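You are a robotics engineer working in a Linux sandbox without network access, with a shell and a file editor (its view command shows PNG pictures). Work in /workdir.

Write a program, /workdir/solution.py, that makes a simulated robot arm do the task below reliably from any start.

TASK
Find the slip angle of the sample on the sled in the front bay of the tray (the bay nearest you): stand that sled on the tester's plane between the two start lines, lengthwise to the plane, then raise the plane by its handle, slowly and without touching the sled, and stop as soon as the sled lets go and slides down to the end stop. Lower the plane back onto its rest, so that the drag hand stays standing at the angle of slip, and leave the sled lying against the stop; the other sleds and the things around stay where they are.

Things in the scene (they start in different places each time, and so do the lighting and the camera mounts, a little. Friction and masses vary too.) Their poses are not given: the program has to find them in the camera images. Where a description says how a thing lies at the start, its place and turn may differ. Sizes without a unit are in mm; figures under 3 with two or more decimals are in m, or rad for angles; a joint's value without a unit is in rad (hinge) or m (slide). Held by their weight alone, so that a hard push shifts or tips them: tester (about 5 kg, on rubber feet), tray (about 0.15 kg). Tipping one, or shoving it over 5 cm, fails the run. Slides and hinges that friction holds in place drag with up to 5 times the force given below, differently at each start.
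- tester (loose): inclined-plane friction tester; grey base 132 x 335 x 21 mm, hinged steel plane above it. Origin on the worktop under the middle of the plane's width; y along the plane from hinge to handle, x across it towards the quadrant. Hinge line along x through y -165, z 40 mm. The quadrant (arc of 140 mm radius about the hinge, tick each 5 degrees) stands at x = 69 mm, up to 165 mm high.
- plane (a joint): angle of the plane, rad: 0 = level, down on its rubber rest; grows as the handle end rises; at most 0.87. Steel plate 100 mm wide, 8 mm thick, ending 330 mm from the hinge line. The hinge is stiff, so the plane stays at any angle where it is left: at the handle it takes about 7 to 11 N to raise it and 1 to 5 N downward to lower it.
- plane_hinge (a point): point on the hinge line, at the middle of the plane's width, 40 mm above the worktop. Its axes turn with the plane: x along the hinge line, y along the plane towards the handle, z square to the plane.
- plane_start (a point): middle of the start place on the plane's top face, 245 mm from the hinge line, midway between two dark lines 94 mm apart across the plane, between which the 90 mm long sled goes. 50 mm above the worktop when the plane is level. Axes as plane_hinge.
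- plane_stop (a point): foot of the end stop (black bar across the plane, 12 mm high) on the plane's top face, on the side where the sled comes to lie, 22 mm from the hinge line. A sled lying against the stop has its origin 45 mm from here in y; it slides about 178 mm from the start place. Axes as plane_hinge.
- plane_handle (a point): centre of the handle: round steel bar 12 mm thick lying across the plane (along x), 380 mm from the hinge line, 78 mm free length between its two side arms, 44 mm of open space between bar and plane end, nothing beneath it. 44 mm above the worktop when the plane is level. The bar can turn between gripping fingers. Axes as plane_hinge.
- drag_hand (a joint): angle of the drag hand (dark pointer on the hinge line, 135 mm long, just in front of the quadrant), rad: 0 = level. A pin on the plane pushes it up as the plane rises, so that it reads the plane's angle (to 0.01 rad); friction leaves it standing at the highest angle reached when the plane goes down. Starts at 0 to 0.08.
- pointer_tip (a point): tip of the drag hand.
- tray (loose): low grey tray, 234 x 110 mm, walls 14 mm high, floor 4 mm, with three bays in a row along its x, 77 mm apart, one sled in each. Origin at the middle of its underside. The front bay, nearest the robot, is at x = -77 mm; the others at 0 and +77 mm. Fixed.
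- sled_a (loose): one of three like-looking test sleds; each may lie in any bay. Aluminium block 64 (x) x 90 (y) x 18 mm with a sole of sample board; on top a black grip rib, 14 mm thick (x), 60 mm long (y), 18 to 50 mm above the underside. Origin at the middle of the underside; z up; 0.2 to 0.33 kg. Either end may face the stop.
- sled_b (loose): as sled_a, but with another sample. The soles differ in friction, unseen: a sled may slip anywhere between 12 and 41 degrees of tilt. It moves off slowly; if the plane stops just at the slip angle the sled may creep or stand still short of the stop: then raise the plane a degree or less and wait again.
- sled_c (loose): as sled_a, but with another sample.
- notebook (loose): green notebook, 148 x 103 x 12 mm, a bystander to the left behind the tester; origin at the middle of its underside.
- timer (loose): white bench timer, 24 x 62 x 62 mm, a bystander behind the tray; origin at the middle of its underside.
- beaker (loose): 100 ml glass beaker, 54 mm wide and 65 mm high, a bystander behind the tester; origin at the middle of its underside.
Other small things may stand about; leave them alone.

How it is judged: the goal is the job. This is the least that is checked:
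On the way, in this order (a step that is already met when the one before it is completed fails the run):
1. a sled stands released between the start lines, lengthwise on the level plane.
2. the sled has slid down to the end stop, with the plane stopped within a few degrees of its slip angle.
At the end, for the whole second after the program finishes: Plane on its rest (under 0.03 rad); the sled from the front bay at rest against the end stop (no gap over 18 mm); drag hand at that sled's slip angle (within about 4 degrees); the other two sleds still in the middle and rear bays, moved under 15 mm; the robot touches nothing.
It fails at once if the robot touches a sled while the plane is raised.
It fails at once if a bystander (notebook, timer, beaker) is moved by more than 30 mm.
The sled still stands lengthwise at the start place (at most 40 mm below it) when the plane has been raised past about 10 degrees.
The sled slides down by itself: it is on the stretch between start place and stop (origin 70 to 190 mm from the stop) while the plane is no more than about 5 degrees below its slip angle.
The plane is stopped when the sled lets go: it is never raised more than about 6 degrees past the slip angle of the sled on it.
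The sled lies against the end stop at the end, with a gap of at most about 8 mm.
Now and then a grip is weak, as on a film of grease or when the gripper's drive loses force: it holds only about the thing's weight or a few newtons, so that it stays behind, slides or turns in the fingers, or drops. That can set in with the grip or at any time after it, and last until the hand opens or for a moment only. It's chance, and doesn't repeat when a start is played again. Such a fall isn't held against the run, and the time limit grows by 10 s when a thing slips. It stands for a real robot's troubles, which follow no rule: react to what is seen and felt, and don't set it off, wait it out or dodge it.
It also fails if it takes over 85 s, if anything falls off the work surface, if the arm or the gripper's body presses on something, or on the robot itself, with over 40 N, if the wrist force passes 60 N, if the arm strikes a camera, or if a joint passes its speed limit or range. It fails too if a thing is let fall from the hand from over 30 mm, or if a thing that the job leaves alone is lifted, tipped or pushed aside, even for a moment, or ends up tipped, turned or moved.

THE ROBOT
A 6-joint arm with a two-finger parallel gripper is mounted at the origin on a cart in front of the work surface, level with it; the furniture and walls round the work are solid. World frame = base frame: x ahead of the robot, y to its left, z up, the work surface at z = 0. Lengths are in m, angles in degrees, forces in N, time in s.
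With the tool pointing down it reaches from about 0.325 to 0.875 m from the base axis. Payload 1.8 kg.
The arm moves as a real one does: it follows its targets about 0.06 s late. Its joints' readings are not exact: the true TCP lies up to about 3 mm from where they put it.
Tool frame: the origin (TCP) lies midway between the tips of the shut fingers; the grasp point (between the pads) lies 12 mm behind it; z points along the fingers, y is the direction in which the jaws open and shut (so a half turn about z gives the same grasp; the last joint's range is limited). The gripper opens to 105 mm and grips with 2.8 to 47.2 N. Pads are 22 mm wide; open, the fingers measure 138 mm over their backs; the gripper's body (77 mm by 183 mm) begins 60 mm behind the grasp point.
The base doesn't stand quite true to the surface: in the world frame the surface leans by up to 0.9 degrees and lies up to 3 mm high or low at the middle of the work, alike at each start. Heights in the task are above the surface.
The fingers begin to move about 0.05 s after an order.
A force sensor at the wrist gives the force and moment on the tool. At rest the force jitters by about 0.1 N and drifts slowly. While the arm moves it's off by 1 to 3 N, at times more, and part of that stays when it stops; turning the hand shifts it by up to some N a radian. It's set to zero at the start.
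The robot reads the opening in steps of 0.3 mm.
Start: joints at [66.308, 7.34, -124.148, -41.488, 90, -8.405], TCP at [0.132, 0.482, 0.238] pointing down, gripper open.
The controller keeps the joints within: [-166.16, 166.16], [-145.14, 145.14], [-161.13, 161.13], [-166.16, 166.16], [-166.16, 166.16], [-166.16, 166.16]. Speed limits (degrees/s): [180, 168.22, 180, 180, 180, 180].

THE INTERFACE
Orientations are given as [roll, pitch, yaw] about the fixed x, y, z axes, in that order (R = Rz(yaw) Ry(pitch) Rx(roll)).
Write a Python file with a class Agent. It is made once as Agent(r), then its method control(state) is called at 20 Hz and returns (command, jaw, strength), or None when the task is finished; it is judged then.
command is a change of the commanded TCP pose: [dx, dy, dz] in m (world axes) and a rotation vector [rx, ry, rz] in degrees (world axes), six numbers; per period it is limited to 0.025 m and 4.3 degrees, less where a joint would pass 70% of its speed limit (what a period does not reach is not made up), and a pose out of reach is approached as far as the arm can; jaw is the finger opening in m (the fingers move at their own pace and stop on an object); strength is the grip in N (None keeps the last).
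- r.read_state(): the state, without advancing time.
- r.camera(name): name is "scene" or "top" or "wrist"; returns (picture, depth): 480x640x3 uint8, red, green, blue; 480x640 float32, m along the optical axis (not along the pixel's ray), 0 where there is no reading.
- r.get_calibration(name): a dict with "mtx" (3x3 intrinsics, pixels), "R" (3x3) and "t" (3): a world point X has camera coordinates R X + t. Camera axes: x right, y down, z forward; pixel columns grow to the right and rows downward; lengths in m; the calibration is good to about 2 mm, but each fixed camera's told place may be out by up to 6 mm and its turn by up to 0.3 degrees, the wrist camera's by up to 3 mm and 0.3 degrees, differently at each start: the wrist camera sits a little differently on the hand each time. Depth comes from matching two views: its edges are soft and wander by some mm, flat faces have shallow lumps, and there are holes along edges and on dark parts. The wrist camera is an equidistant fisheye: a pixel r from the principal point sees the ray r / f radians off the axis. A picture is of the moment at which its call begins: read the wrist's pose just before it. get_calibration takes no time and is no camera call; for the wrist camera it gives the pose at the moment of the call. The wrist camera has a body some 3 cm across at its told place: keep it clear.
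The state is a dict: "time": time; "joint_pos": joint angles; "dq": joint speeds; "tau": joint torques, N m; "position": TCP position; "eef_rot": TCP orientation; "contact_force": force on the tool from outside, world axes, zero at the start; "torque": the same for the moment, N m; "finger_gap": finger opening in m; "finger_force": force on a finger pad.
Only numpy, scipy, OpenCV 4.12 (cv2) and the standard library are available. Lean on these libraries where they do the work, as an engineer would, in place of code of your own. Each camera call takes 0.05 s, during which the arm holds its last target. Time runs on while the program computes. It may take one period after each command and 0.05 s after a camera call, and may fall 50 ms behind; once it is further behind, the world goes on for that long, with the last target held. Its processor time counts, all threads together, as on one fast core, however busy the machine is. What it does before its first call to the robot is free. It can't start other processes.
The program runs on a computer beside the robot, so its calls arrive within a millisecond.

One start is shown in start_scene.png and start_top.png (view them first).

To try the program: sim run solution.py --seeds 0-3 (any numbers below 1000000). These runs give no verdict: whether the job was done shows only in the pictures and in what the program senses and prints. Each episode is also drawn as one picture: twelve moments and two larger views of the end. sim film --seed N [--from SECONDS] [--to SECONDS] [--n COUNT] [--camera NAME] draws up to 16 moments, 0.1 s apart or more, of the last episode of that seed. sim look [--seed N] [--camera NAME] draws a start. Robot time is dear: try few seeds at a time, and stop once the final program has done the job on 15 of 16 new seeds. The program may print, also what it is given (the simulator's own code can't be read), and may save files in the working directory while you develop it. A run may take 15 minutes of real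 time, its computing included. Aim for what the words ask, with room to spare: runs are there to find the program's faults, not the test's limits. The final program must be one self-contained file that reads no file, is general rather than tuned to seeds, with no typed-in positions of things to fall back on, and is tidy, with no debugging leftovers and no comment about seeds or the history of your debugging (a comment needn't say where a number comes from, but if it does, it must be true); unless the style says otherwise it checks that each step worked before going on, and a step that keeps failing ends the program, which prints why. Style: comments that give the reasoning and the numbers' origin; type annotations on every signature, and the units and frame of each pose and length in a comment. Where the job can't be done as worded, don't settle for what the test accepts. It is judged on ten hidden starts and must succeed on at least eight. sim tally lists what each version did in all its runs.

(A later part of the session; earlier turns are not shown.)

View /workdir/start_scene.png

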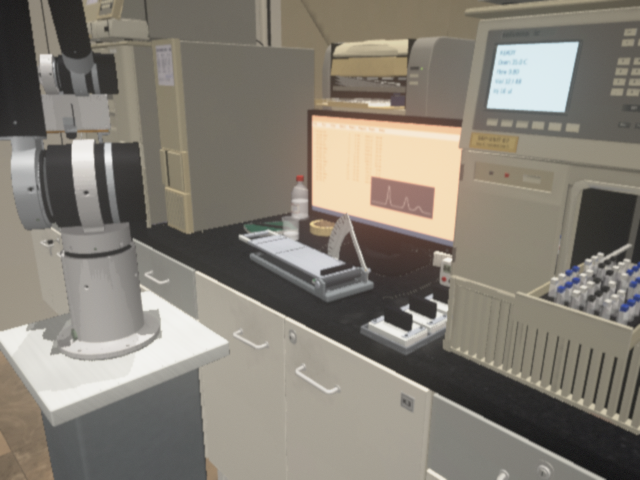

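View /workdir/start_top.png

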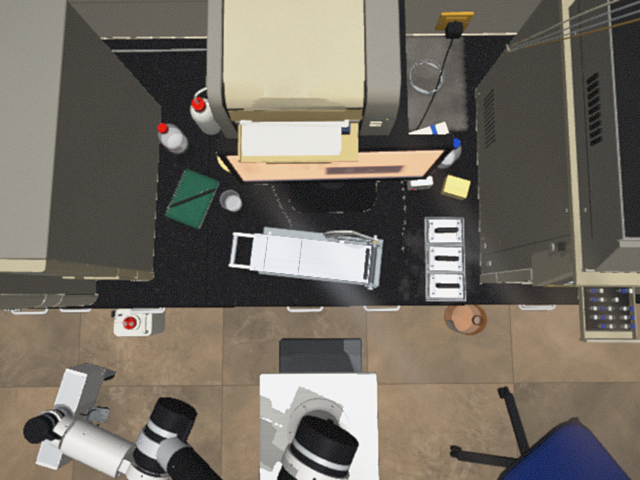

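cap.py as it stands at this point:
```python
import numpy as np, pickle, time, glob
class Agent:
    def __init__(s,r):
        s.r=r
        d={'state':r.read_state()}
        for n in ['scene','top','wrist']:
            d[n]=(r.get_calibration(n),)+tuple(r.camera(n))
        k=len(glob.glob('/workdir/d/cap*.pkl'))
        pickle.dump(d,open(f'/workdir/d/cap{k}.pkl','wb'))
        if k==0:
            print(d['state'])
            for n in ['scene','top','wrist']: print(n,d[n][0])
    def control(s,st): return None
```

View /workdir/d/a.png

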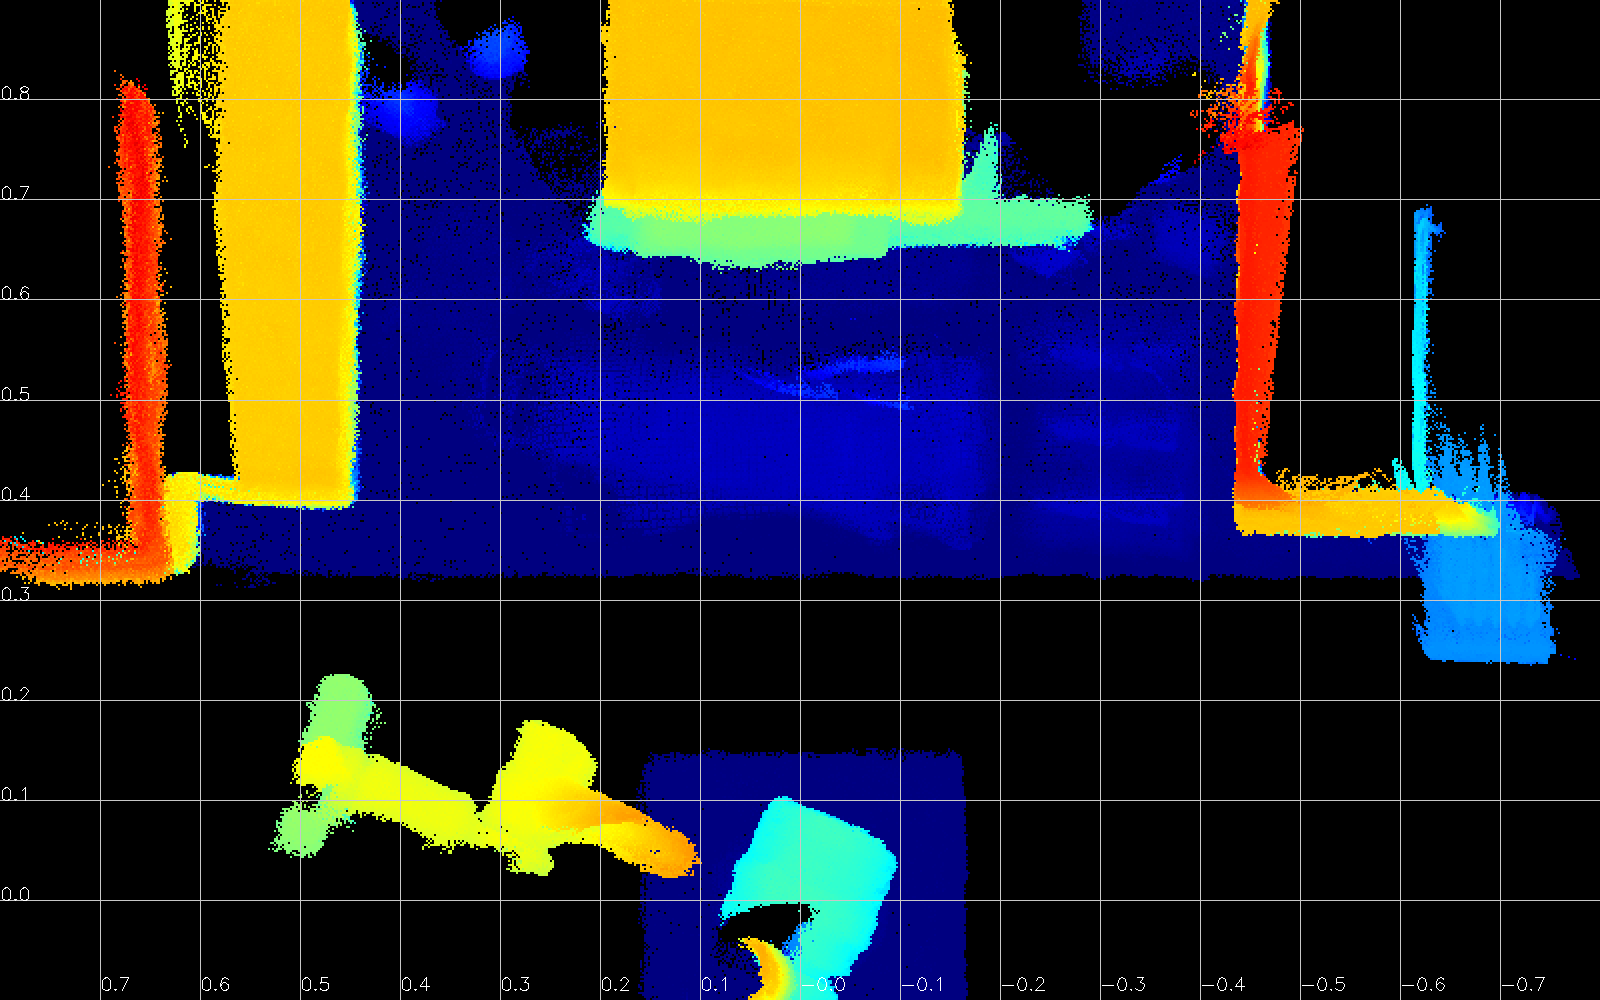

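```bash
cd /workdir; cat > coarse.py <<'E'
import numpy as np,cv2,pickle,time
from scipy.spatial.transform import Rotation as Rot
from scipy import ndimage
def cloud(cal,dep):
    K=cal['mtx'];v,u=np.mgrid[:480,:640]
    P=np.stack([(u-K[0,2])/K[0,0]*dep,(v-K[1,2])/K[0,0]*dep,dep],-1)
    return (P-cal['t'])@cal['R']
CELL=.003
def hmap(cal,im,dep):
    X=cloud(cal,dep); ok=(dep>0)&(np.abs(X[...,2])<.025)&(X[...,0]>.3)&(np.hypot(X[...,0],X[...,1])<.875)
    P=X[ok][::5];A=np.c_[P[:,:2],np.ones(len(P))];keep=np.ones(len(P),bool)
    for _ in range(5):
        c=np.linalg.lstsq(A[keep],P[keep,2],rcond=None)[0];keep=np.abs(A@c-P[:,2])<.005
    h=X[...,2]-X[...,:2]@c[:2]-c[2]
    idx=ndimage.distance_transform_edt(dep==0,return_distances=False,return_indices=True);h=h[tuple(idx)]
    gx,gy=np.meshgrid(np.arange(.2,.8,CELL),np.arange(-.6,.6,CELL),indexing='ij')
    W=np.stack([gx,gy,gx*c[0]+gy*c[1]+c[2]+.045],-1)@cal['R'].T+cal['t'];K=cal['mtx']
    uv=(W[...,:2]/W[...,2:]*K[0,0]+K[:2,2]).astype(np.float32)
    return cv2.remap(np.clip(h,0,.07).astype(np.float32),uv,None,1),cv2.remap(im,uv,None,1),c
def match(H,boxes,angles):
    n=int(max(np.hypot(max(abs(b[0]),abs(b[1])),max(abs(b[2]),abs(b[3]))) for b in boxes)/CELL)+1
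    g=np.arange(-n,n+1)*CELL;gx,gy=np.meshgrid(g,g,indexing='ij');best=(9,)
    Hp=cv2.copyMakeBorder(H,n,n,n,n,cv2.BORDER_CONSTANT,value=0)
    for a in angles:
        x=gx*np.cos(a)+gy*np.sin(a);y=-gx*np.sin(a)+gy*np.cos(a)
        T=np.zeros(x.shape,np.float32);M=T.copy()
        for x0,x1,y0,y1,z in boxes:
            m=(x>=x0)&(x<=x1)&(y>=y0)&(y<=y1);T[m]=z;M[m]=1
        T=cv2.GaussianBlur(T,(0,0),1.3)
        S=cv2.matchTemplate(Hp,T,cv2.TM_SQDIFF,mask=M)/M.sum()
        v,_,l,_=cv2.minMaxLoc(S)
        if v<best[0]:best=(v,.2+l[1]*CELL,-.6+l[0]*CELL,a)
    return np.sqrt(best[0]),*best[1:]
TESTER=[(-.08,.08,-.19,.235,0),(-.066,.066,-.175,.16,.021),(-.05,.05,-.175,.165,.05),(-.045,.045,.165,.221,.035),(-.039,.039,.165,.209,0),(-.045,.045,-.153,-.143,.062),(.062,.074,-.165,-.025,.07)]
TRAY=[(-.13,.13,-.068,.068,0),(-.117,.117,-.055,.055,.012)]+[b for c in(-.077,0,.077) for b in[(c-.032,c+.032,-.045,.045,.022),(c-.007,c+.007,-.03,.03,.054)]]
def find(cal,im,dep):
    H,I,c=hmap(cal,im,dep)
    t=match(H,TESTER,np.radians(np.arange(-30,31,2)));r=match(H,TRAY,np.radians(np.arange(-30,31,2)))
    return t,r,c
if __name__=='__main__':
  for k in range(6):
    d=pickle.load(open(f'd/cap{k}.pkl','rb'));t0=time.process_time()
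    t,r,c=find(*d['top']);print(np.round(t,4),np.round(r,4),c.round(4),time.process_time()-t0)
E
python3 coarse.py
cat > cap2.py <<'E'
import numpy as np, pickle, glob,sys
exec(open('/workdir/coarse.py').read().split("if __name__")[0])
def down(y): return Rot.from_euler('xyz',[np.pi,0,y])
class Agent:
    def __init__(s,r):
        s.r=r;s.g=s.run();s.jaw=.04;s.f=20;s.log=[];s.shots={}
    def control(s,st):
        s.st=st;s.log.append((st,getattr(s,'p',None)))
        c=next(s.g,None)
        if c is None:
            pickle.dump((s.shots,s.log,s.det),open(f'/workdir/d/w{int(s.det[0][2]*1000)}_{int(s.det[1][2]*1000)}.pkl','wb'));return None
        return c,s.jaw,s.f
    def shot(s,n,cams=('wrist',)):
        for c in cams: s.shots[n+'_'+c]=(s.r.get_calibration(c),)+tuple(s.r.camera(c))+(s.r.read_state(),)
    def move(s,p,R,v=.25,w=6):
        p0,R0=s.p.copy(),s.R;rv=(R*R0.inv()).as_rotvec();p=np.array(p)
        n=int(max(np.linalg.norm(p-p0)/v*1.5,np.linalg.norm(rv)/1.*1.5,.3)*20)
        for i in range(1,n+1):
            u=i/n;u=u*u*(3-2*u);q=p0+(p-p0)*u;Q=Rot.from_rotvec(rv*u)*R0
            c=np.r_[q-s.p,(Q*s.R.inv()).as_rotvec(degrees=True)];s.p,s.R=q,Q;yield c
        for i in range(w): yield np.zeros(6)
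        print(s.st['time'],(s.st['position']-s.p).round(4),s.st['joint_pos'].round(1),s.st['contact_force'].round(1))
    def run(s):
        s.p=s.st['position'].copy();s.R=Rot.from_euler('xyz',s.st['eef_rot'],degrees=True)
        s.shot('0',['top']);t,r,c=s.det=find(*s.shots['0_top'][:3]);print(t,r,c)
        def T(o,x,y,z): a=o[3];return np.array([o[1]+x*np.cos(a)-y*np.sin(a),o[2]+x*np.sin(a)+y*np.cos(a),z])
        yield from s.move(T(t,0,.08,.17),down(t[3]+np.pi/2));s.shot('a')
        yield from s.move(T(t,0,-.1,.2),down(t[3]+np.pi/2));s.shot('b')
        yield from s.move(T(r,-.077,0,.16),down(r[3]+np.pi/2));s.shot('c',['wrist','scene','top'])
        yield from s.move(T(r,-.077,0,.08),down(r[3]+np.pi/2));s.shot('d')
        yield from s.move(T(r,-.077,0,.16),down(r[3]+np.pi/2))
        yield from s.move(T(t,0,.08,.16),down(t[3]+np.pi/2))
        yield from s.move(T(t,0,.08,.09),down(t[3]+np.pi/2));s.shot('e')
        yield from s.move(T(t,0,.215,.14),down(t[3]));s.shot('f')
        yield from s.move(T(t,0,.215,.075),down(t[3]));s.shot('g',['wrist','scene','top'])
E
sim run cap2.py --seeds 0-1; ls d pics
```

```text
[0.0075 0.449  0.027  0.2094] [ 0.0061  0.47   -0.342   0.0349] [ 0.0192 -0.0118 -0.0194] 0.760611605
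[ 0.0079  0.458   0.072  -0.1745] [ 0.0049  0.47   -0.27    0.0698] [ 0.0108 -0.0123 -0.0063] 0.768500929
[ 0.008   0.473   0.102  -0.1745] [ 0.0048  0.476  -0.339  -0.1047] [ 0.0156 -0.0121 -0.0071] 0.6835129480000002
[ 0.0074  0.473  -0.009   0.0349] [ 0.0052  0.47   -0.294  -0.0698] [ 0.0114 -0.0176 -0.0092] 0.6276653789999997
[ 0.0082  0.479   0.006  -0.0698] [ 0.0052  0.473  -0.273  -0.1396] [ 0.0186 -0.0127 -0.0227] 0.5892879869999996
[ 0.0073  0.44   -0.006  -0.1396] [ 0.0054  0.458  -0.342  -0.1047] [ 0.0098 -0.0139 -0.0194] 0.7269590730000006
seed 0: ran (17.02 s, 0.47 s of it while the program computed)
  peaks (forces smoothed over 0.04 s; joint_speed as a share of its limit): {'wrist_N': 2.29, 'joint_speed': 0.37}
  printed:
    (np.float64(0.0078036273738020774), 0.458, 0.07200000000000006, np.float64(-0.17453292519943295)) (np.float64(0.004653139516154192), 0.47300000000000003, -0.26999999999999996, np.float64(0.06981317007977318)) [ 0.01241723 -0.01278402 -0.00717008]
    3.6083 [0.     0.0002 0.0007] [   9.2   16.2 -130.5  -56.7   90.1  -70.8] [-0.3  0.2 -0.1]
    5.0083 [ 0.0009 -0.0007  0.0012] [ -13.1    4.9 -136.9  -51.9   90.1  -93. ] [ 0.1 -0.1 -0.1]
    6.8583 [-0.0003  0.0013  0.0011] [ -43.5   16.3 -133.4  -59.5   90.1 -137.5] [-0.3  0.1  0.1]
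    7.7583 [ 0.0018 -0.0007  0.0018] [ -43.5   31.8 -136.2  -78.1   90.1 -137.5] [-0.3  0.3  0.3]
    8.5583 [-0.0005  0.0015  0.0006] [ -43.5   16.3 -133.5  -59.8   90.1 -137.5] [-0.2 -0.2 -0.2]
    11.4083 [0.     0.0007 0.0011] [   9.3   17.8 -131.1  -59.    90.1  -70.8] [-0.1 -0.3 -0.2]
    12.1083 [0.0015 0.0009 0.0011] [   9.3   30.5 -133.6  -74.3   90.1  -70.8] [ 0.  -0.1  0.1]
    14.8083 [0.0001 0.0003 0.0014] [  22.5   28.  -118.5  -56.6   89.9   32.5] [ 0.6 -0.5  0. ]
    15.5083 [0.0016 0.0009 0.0017] [  22.5   37.6 -119.8  -67.6   89.9   32.5] [ 0.4 -0.8  0.1]
seed 1: ran (17.63 s, 0.78 s of it while the program computed)
  peaks (forces smoothed over 0.04 s; joint_speed as a share of its limit): {'wrist_N': 2.53, 'joint_speed': 0.38}
  printed:
    (np.float64(0.00794511561958017), 0.449, 0.027000000000000024, np.float64(0.20943951023931956)) (np.float64(0.005521878552811377), 0.47000000000000003, -0.34199999999999997, np.float64(-0.03490658503988659)) [ 0.01725534 -0.01064262 -0.01881392]
    4.0333 [0.     0.0002 0.0011] [   4.2   10.6 -138.9  -59.5   90.1  -97.8] [ 0.   0.4 -0.2]
    5.4333 [ 0.0005 -0.0005  0.0015] [ -17.5    9.1 -131.5  -50.7   90.1 -119.4] [ 0.3  0.3 -0. ]
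    7.4333 [-0.0004  0.0006  0.    ] [ -48.9   20.2 -126.9  -56.9   90.1 -136.9] [0.1 0.2 0.1]
    8.3333 [ 0.0013 -0.0013  0.0018] [ -48.9   33.6 -129.4  -73.2   90.1 -136.9] [-0.1 -0.   0.2]
    9.1333 [-0.0007  0.001   0.0009] [ -48.9   20.  -127.1  -57.1   90.1 -136.9] [-0.1  0.1  0.1]
    12.0833 [0.     0.0009 0.0011] [   4.3   12.5 -139.7  -62.2   90.1  -97.8] [ 0.2 -0.  -0.2]
    12.7833 [0.0018 0.001  0.0016] [   4.3   28.  -142.7  -80.8   90.1  -97.8] [-0.1 -0.   0.6]
    15.4833 [-0.0001  0.0003  0.0009] [  21.5   18.9 -137.   -66.    90.     9.5] [-0.4 -0.2  0. ]
    16.1833 [0.0023 0.0015 0.0031] [  21.5   32.2 -138.7  -81.3   90.     9.5] [-0.7  0.3  0.2]
seed 0 drawn, picture: /workdir/pics/film_8_0.png
seed 1 drawn, picture: /workdir/pics/film_8_1.png
2 run
d:
a.png
b.png
c.png
cap0.pkl
cap1.pkl
cap2.pkl
cap3.pkl
cap4.pkl
cap5.pkl
w27_-341.pkl
w72_-269.pkl

pics:
film_8_0.png
film_8_1.png
```

```bash
cd /workdir; cat > v3.py <<'E'
import numpy as np,cv2,pickle
S,L,D=pickle.load(open('d/w27_-341.pkl','rb'))
ims=[S[k+'_wrist'][1][...,::-1] for k in 'abcdefg']+[S['g_top'][1][...,::-1],S['g_scene'][1][...,::-1]]
cv2.imwrite('d/a.png',np.vstack([np.hstack(ims[i:i+3]) for i in(0,3,6)]))
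def dm(k):
    cal,im,dep,_=S[k+'_wrist'];K=cal['mtx'];v,u=np.mgrid[:480,:640];x=(u-K[0,2])/K[0,0];y=(v-K[1,2])/K[0,0];r=np.hypot(x,y)+1e-9;s=np.tan(r)/r
    X=(np.stack([x*s*dep,y*s*dep,dep],-1)-cal['t'])@cal['R']
    h=cv2.applyColorMap(np.clip((X[...,2]+.02)/.1*255,0,255).astype(np.uint8),cv2.COLORMAP_JET);h[dep==0]=0;return h
cv2.imwrite('d/b.png',np.vstack([np.hstack([dm(k) for k in r]) for r in('acd','efg')]))
E
python3 v3.py
```

View /workdir/d/a.png

View /workdir/d/b.png

View /workdir/pics/film_8_1.png

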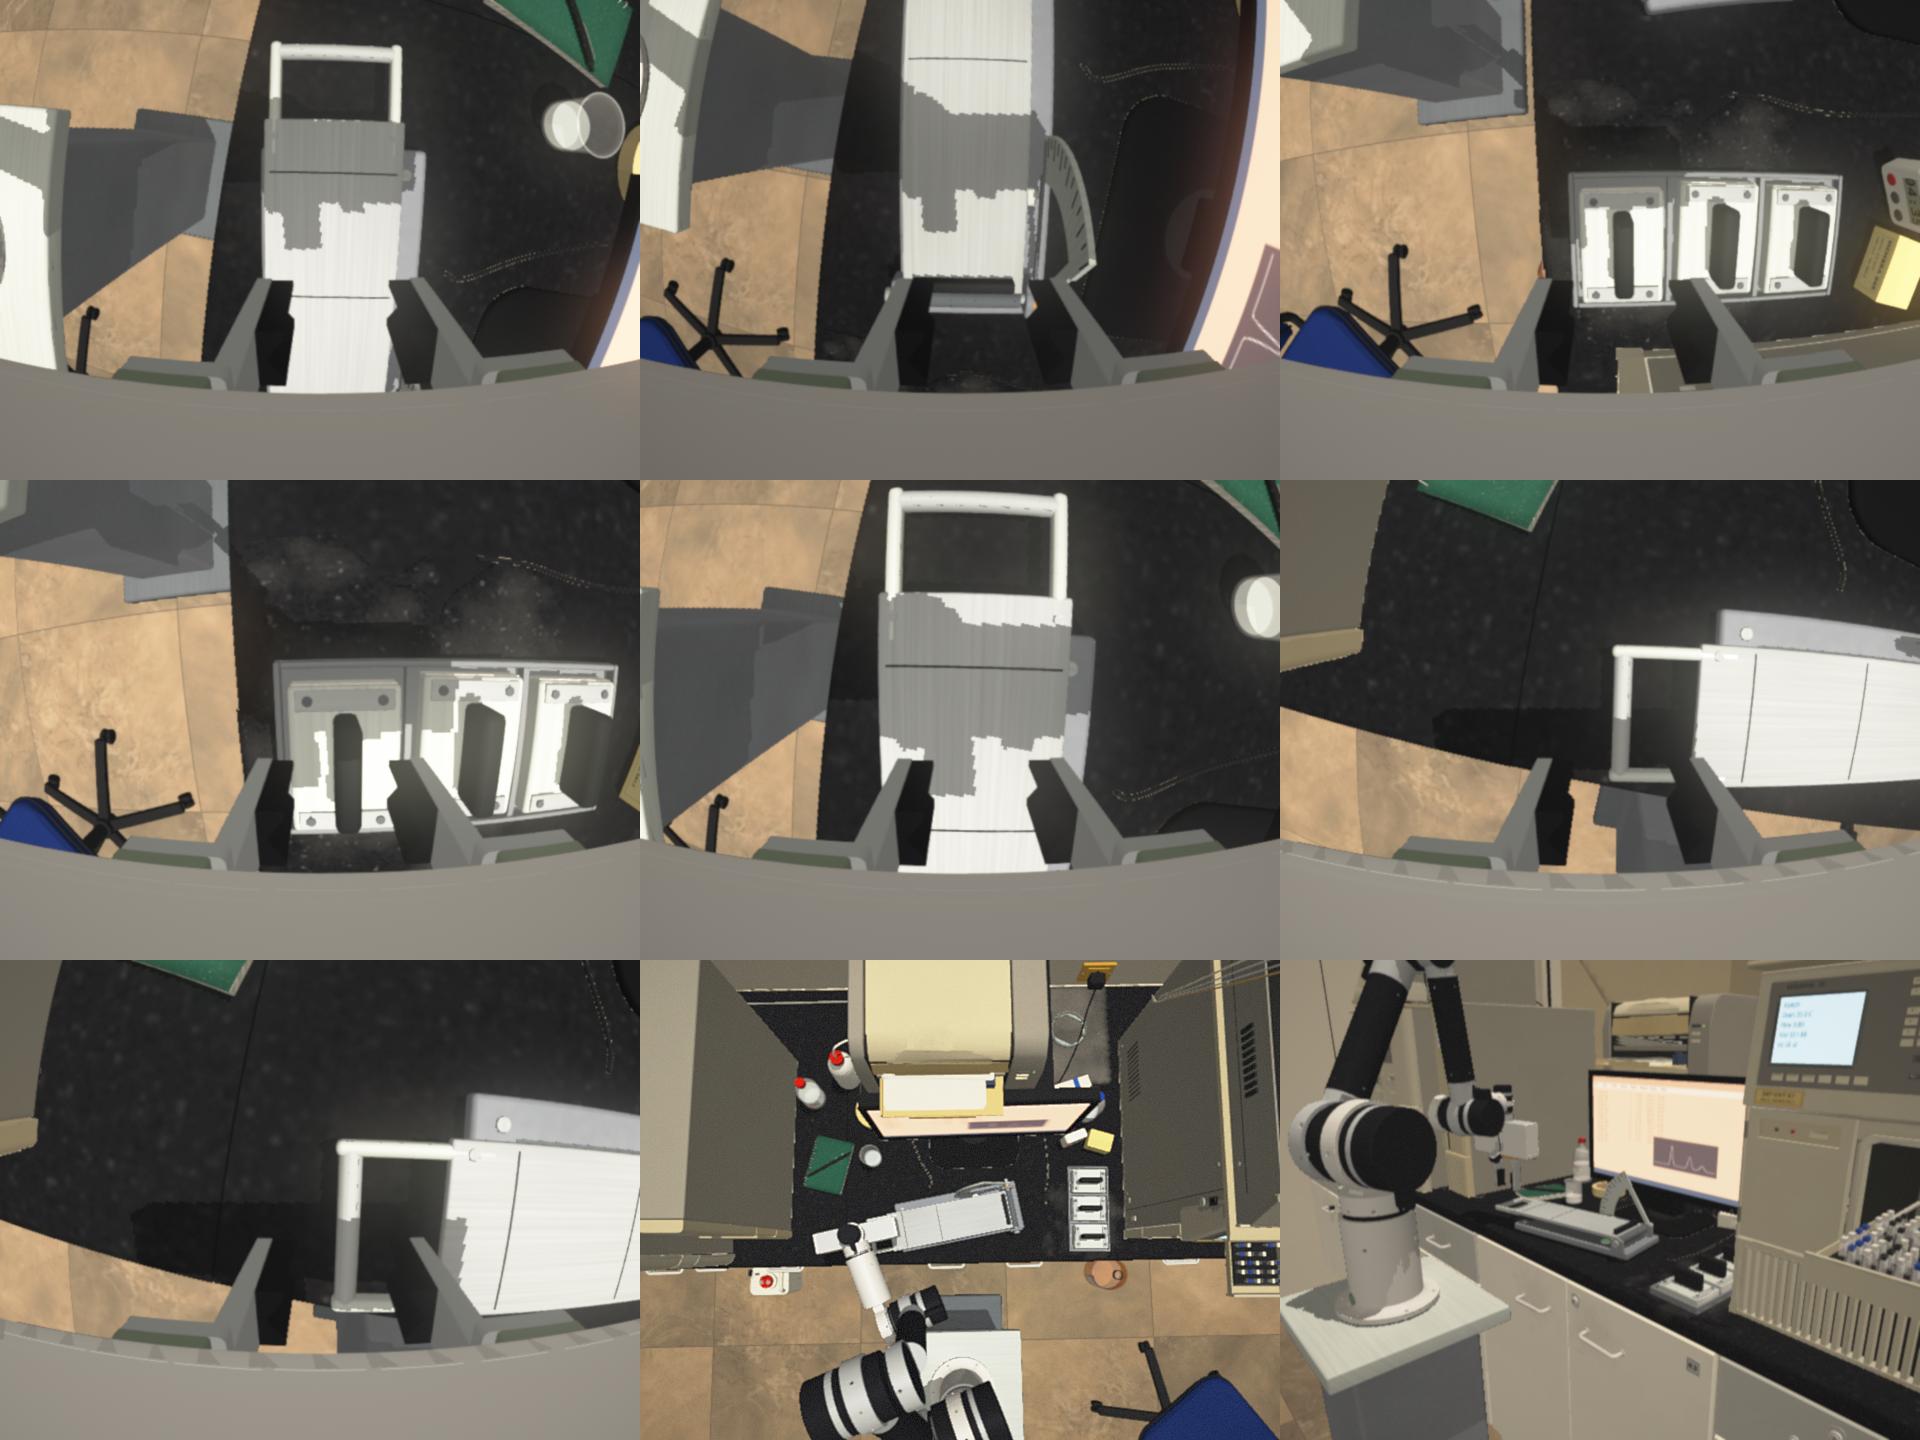

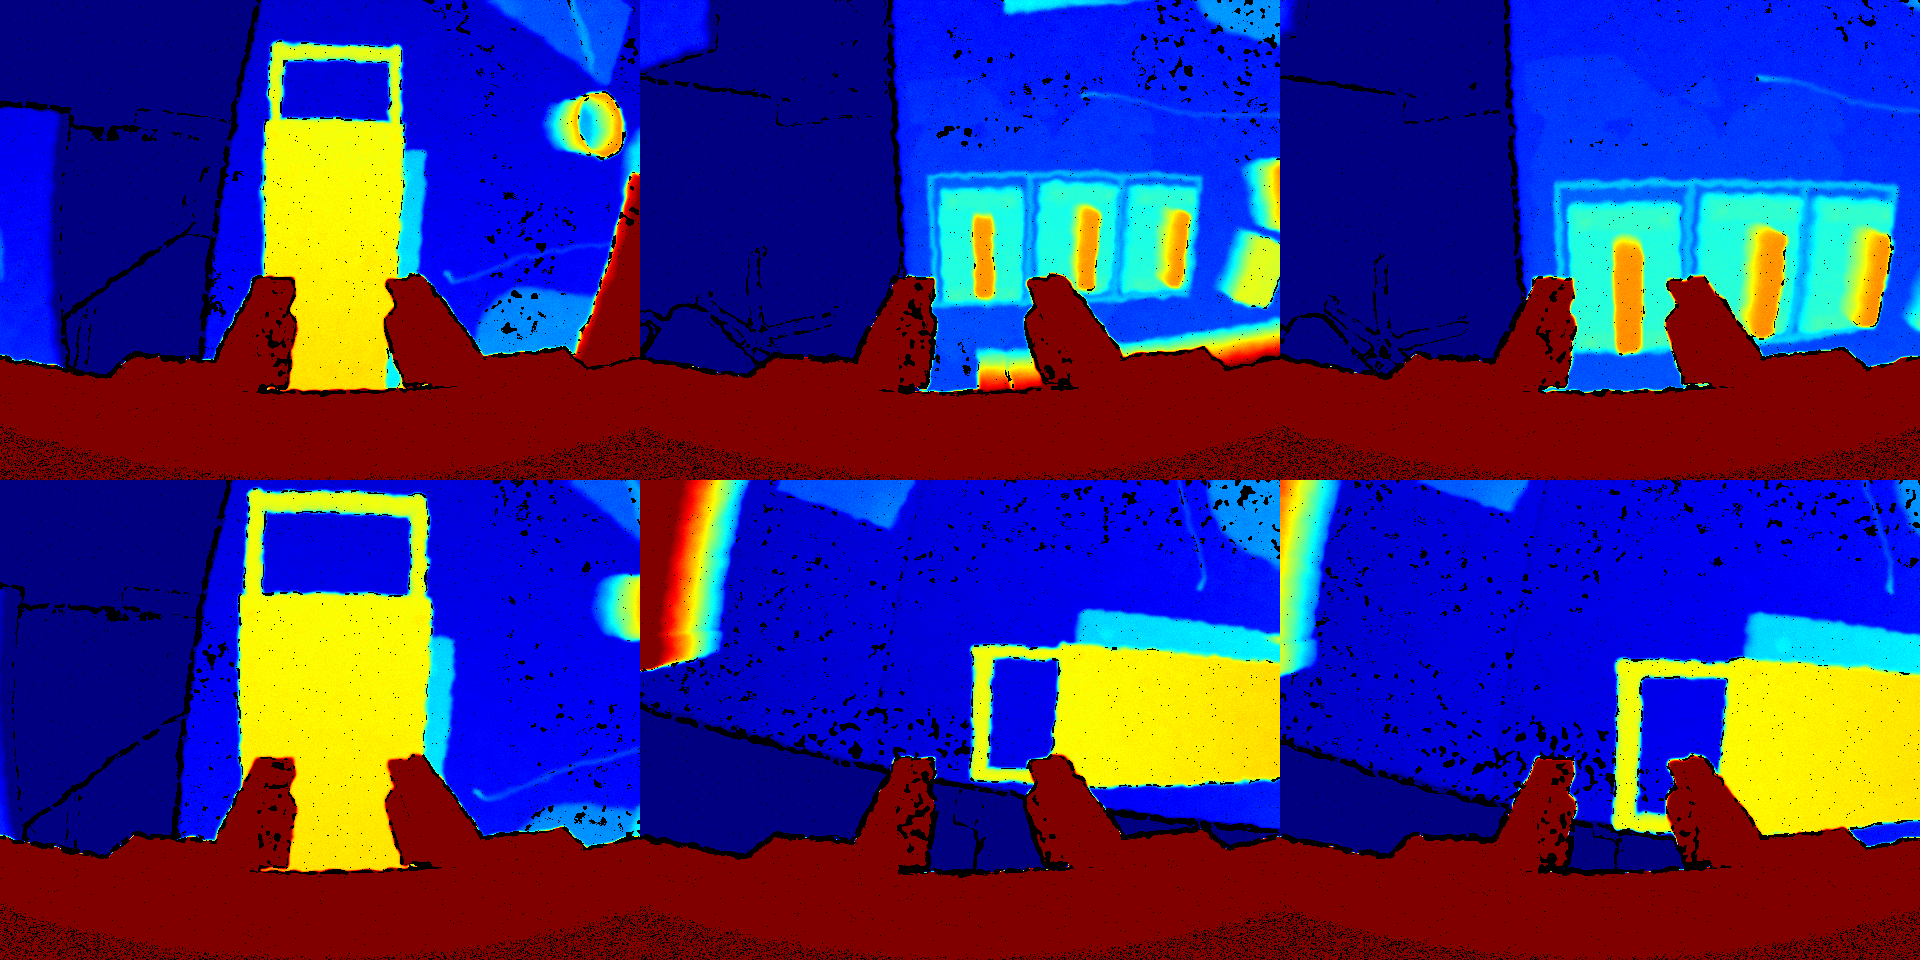

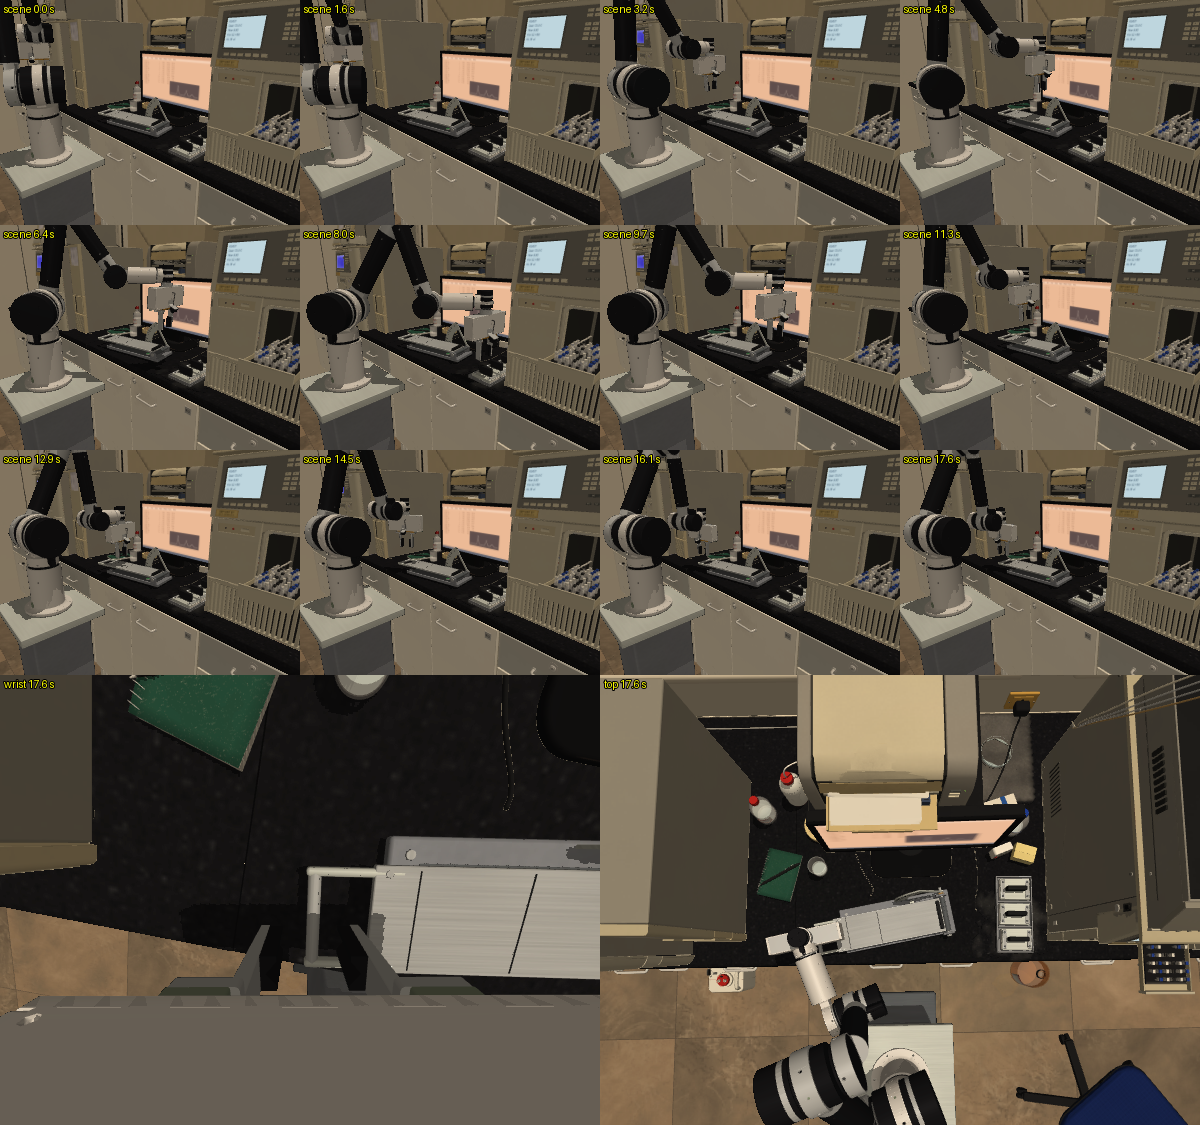

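```bash
cd /workdir; cat > v4.py <<'E'
import numpy as np,cv2,pickle
from scipy.spatial.transform import Rotation as Rot
np.set_printoptions(suppress=True,precision=2,linewidth=160)
def cl(cal,dep):
    K=cal['mtx'];v,u=np.mgrid[:480,:640];x=(u-K[0,2])/K[0,0];y=(v-K[1,2])/K[0,0];r=np.hypot(x,y)+1e-9;s=np.tan(r)/r
    return (np.stack([x*s*dep,y*s*dep,dep],-1)-cal['t'])@cal['R']
def pj(cal,X):
    P=X@cal['R'].T+cal['t'];K=cal['mtx'];r=np.hypot(P[...,0],P[...,1])+1e-9
    return (P[...,:2]*(np.arctan2(r,P[...,2])/r)[...,None]*K[0,0]+K[:2,2]).astype(np.float32)
out=[];o2=[]
for f in ['w27_-341','w72_-269']:
    S,L,(t,r,c)=pickle.load(open(f'd/{f}.pkl','rb'))
    row=[]
    for k in 'abefg':
        cal,im,dep,st=S[k+'_wrist'];X=cl(cal,dep)[dep>0]
        R=Rot.from_euler('z',t[3]).as_matrix();Q=(X-[t[1],t[2],0])@R
        m=(abs(Q[:,0])<.04)&(abs(Q[:,1]-.02)<.135)&(abs(Q[:,2]-.05)<.008);Q=Q[m]
        A=np.c_[Q[:,0],Q[:,1]-.08,np.ones(len(Q))];cc=np.linalg.lstsq(A,Q[:,2],rcond=None)[0]
        print(f,k,np.degrees(cc[:2]),cc[2]*1000,(A@cc-Q[:,2]).std()*1000)
        gy,gx=np.mgrid[.24:-.19:-.0005,-.09:.09:.0005];W=np.stack([gx,gy,cc[0]*gx+cc[1]*(gy-.08)+cc[2]],-1)@R.T+[t[1],t[2],0]
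        I=cv2.remap(im,pj(cal,W),None,1)[...,::-1].copy()
        g=I[:,140:220].mean((1,2));bh=cv2.morphologyEx(g[:,None],cv2.MORPH_BLACKHAT,np.ones((9,1)))[:,0]
        print('   lines',gy[200+bh[200:260].argmax(),0]*1000,gy[390+bh[390:440].argmax(),0]*1000)
        for y in(.127,.033,.165,.215,-.143):cv2.line(I,(0,int((.24-y)*2000)),(60,int((.24-y)*2000)),(0,0,255))
        for x in(-.05,.05):cv2.line(I,(int((x+.09)*2000),0),(int((x+.09)*2000),30),(0,0,255))
        row.append(I)
    out.append(np.hstack(row))
    cal,im,dep,st=S['a_wrist'];X=cl(cal,dep);Rt=Rot.from_euler('xyz',st['eef_rot'],degrees=True).as_matrix();T=(X-st['position'])@Rt
    print('gap',st['finger_gap'])
    for z0 in(-.03,-.02,-.01,-.005,0):
      m=(dep>0)&(T[...,2]>z0)&(T[...,2]<z0+.005)&(abs(T[...,1])<.05)&(abs(T[...,0])<.03);P=T[m]*1000
      if len(P)>20:print(z0,[np.percentile(P[s*P[:,1]>0][:,:2],[5,50,95],axis=0).T.ravel() for s in(-1,1)])
    # fingers rectified on tool plane x=+0.011
    gz,gy=np.mgrid[.01:-.06:-.00015,-.06:.06:.00015];W=np.stack([gz*0+.011,gy,gz],-1)@Rt.T+st['position']
    I=cv2.remap(im,pj(cal,W),None,1)[...,::-1].copy()
    for y in(-st['finger_gap']/2,st['finger_gap']/2):cv2.line(I,(int((y+.06)/.00015),0),(int((y+.06)/.00015),460),(0,0,255))
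    cv2.line(I,(0,67),(800,67),(0,0,255))
    cal,im,dep,st=S['d_wrist']
    o2.append(np.hstack([I,cv2.resize(im[160:390,230:460,::-1],(len(I),len(I)),interpolation=2)]))
cv2.imwrite('d/a.png',np.vstack(out));cv2.imwrite('d/b.png',np.vstack(o2))
for st,p in L[-26:]:print(st['time'],(st['position']-p)*1000,st['eef_rot'],st['contact_force'])
E
python3 v4.py
```

View /workdir/d/a.png

View /workdir/d/b.png

```text
w27_-341 a [-0.21 -1.04] 43.396713739005726 1.0349672659103786
   lines 120.99999999999999 26.499999999999996
w27_-341 b [-0.16 -0.92] 42.441212703397284 0.7132275810278936
   lines 139.99999999999997 27.999999999999996
w27_-341 e [-0.09 -1.2 ] 44.011134081366784 1.1634375473826897
   lines 121.49999999999999 26.999999999999996
w27_-341 f [-0.09 -0.95] 43.93894544543039 0.7460850077488829
   lines 123.49999999999999 28.499999999999996
w27_-341 g [-0.11 -0.95] 44.3877079485147 0.706166903880482
   lines 123.49999999999999 28.499999999999996
gap 0.040032
-0.03 [array([ -8.48,   8.77,   9.84, -35.46, -28.7 , -22.34]), array([-9.72,  8.63,  9.62, 18.76, 21.84, 34.06])]
-0.02 [array([ -9.12,   8.79,   9.81, -35.03, -27.04, -22.24]), array([-11.08,   8.6 ,  10.17,  18.61,  21.76,  31.8 ])]
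-0.01 [array([-11.14,   8.82,  10.02, -35.62, -26.95, -22.24]), array([-9.1 ,  8.74,  9.78, 18.48, 21.68, 31.98])]
-0.005 [array([-13.88,   8.74,   9.63, -37.34, -26.74, -22.17]), array([-10.72,   8.21,   9.66,  18.89,  23.38,  33.14])]
0 [array([-20.89,   7.07,   8.22, -37.5 , -25.3 , -22.45]), array([-11.81,   5.11,   8.5 ,  19.23,  23.25,  35.86])]
w72_-269 a [-0.   -1.12] 44.41872815515154 0.9782792962410749
   lines 126.5 31.99999999999997
w72_-269 b [ 0.04 -0.99] 43.35735800917174 0.7594454636585232
   lines 139.99999999999997 32.99999999999997
w72_-269 e [ 0.13 -1.22] 44.8092389686317 1.0798234982440447
   lines 127.0 32.99999999999997
w72_-269 f [ 0.23 -0.68] 44.56596195352561 0.7955633877479397
   lines 127.0 32.49999999999997
w72_-269 g [ 0.28 -0.66] 44.75669176287274 0.7505776910556716
   lines 127.0 32.49999999999997
gap 0.040032
-0.03 [array([-13.78,   8.7 ,   9.67, -33.9 , -25.77, -19.11]), array([-13.67,   8.34,   9.69,  22.12,  26.04,  36.27])]
-0.02 [array([-12.87,   8.55,   9.15, -34.24, -27.82, -19.11]), array([-11.39,   8.83,   9.92,  22.02,  25.48,  35.  ])]
-0.01 [array([-11.69,   8.8 ,   9.58, -32.62, -23.75, -19.15]), array([-11.35,   8.23,   9.29,  22.18,  24.44,  34.74])]
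-0.005 [array([-14.11,   7.88,   9.16, -35.8 , -25.21, -19.2 ]), array([-14.96,   6.96,   8.61,  22.25,  24.98,  38.43])]
0 [array([-12.84,   4.75,   7.61, -35.01, -21.63, -19.04]), array([-20.95,   2.52,   7.37,  22.77,  26.35,  38.59])]
14.2083 [-2.7  -3.01 -1.57] [-179.94   -0.07   -4.49] [ 1.03 -0.52  0.31]
14.2583 [-2.61 -2.68 -1.36] [-179.93   -0.07   -5.87] [ 0.64 -1.   -0.76]
14.3083 [-2.52 -2.32 -1.13] [-179.92   -0.08   -7.07] [ 0.25 -0.09  0.41]
14.3583 [-2.44 -1.95 -0.91] [-179.92   -0.09   -8.07] [ 0.43 -0.83 -0.11]
14.4083 [-2.3  -1.72 -0.69] [-179.95   -0.11   -8.88] [ 1.04 -1.03  0.  ]
14.4583 [-2.12 -1.29 -0.45] [-179.97   -0.1    -9.47] [ 0.4  -0.76 -0.25]
14.5083 [-1.64 -0.69  0.03] [-179.97   -0.11   -9.83] [ 0.55 -0.46  0.65]
14.5583 [-1.1  -0.19  0.54] [-179.97   -0.14   -9.99] [ 0.61 -0.69  0.04]
14.6083 [-0.69  0.03  0.87] [-179.96   -0.16  -10.02] [ 0.46 -0.85  0.09]
14.6583 [-0.43  0.12  1.06] [-179.96   -0.17  -10.03] [ 0.22 -0.79 -0.15]
14.7083 [-0.24  0.18  1.19] [-179.97   -0.17  -10.03] [ 0.45 -0.71 -0.11]
14.7583 [-0.07  0.24  1.32] [-179.97   -0.18  -10.03] [ 0.39 -0.7  -0.06]
14.8083 [0.07 0.29 1.42] [-179.97   -0.18  -10.03] [ 0.55 -0.53  0.02]
14.9083 [0.24 0.34 5.15] [-179.96   -0.19  -10.03] [ 0.26 -0.82 -0.07]
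14.9583 [ 0.63  0.51 13.7 ] [-179.93   -0.24  -10.03] [-0.99 -1.29  0.4 ]
15.0083 [ 3.95  1.89 24.2 ] [-179.56   -0.82  -10.04] [-0.52 -1.62  1.22]
15.0583 [ 7.02  3.15 30.35] [-179.26   -1.3   -10.04] [ 0.54 -0.08  3.69]
15.1083 [ 7.34  3.28 29.02] [-179.29   -1.25  -10.04] [0.07 0.97 2.38]
15.1583 [ 5.94  2.69 21.81] [-179.54   -0.86  -10.04] [-1.04  0.82 -0.76]
15.2083 [ 3.85  1.81 10.55] [-179.87   -0.34  -10.04] [ 0.02 -0.99 -1.41]
15.2583 [1.73 0.94 0.66] [179.82   0.15 -10.04] [ 0.18 -0.76 -3.06]
15.3083 [ 0.73  0.53 -2.49] [179.71   0.31 -10.03] [-0.09 -0.76 -2.15]
15.3583 [ 1.21  0.73 -1.48] [179.83   0.14 -10.03] [ 0.69 -1.2  -0.75]
15.4083 [ 1.61  0.9  -0.13] [179.93  -0.02 -10.03] [ 0.63 -1.07  0.55]
15.4583 [1.71 0.94 0.98] [179.99  -0.12 -10.03] [ 0.73 -0.22  0.34]
15.5083 [1.64 0.92 1.67] [-179.97   -0.18  -10.03] [ 0.39 -0.76  0.12]
```

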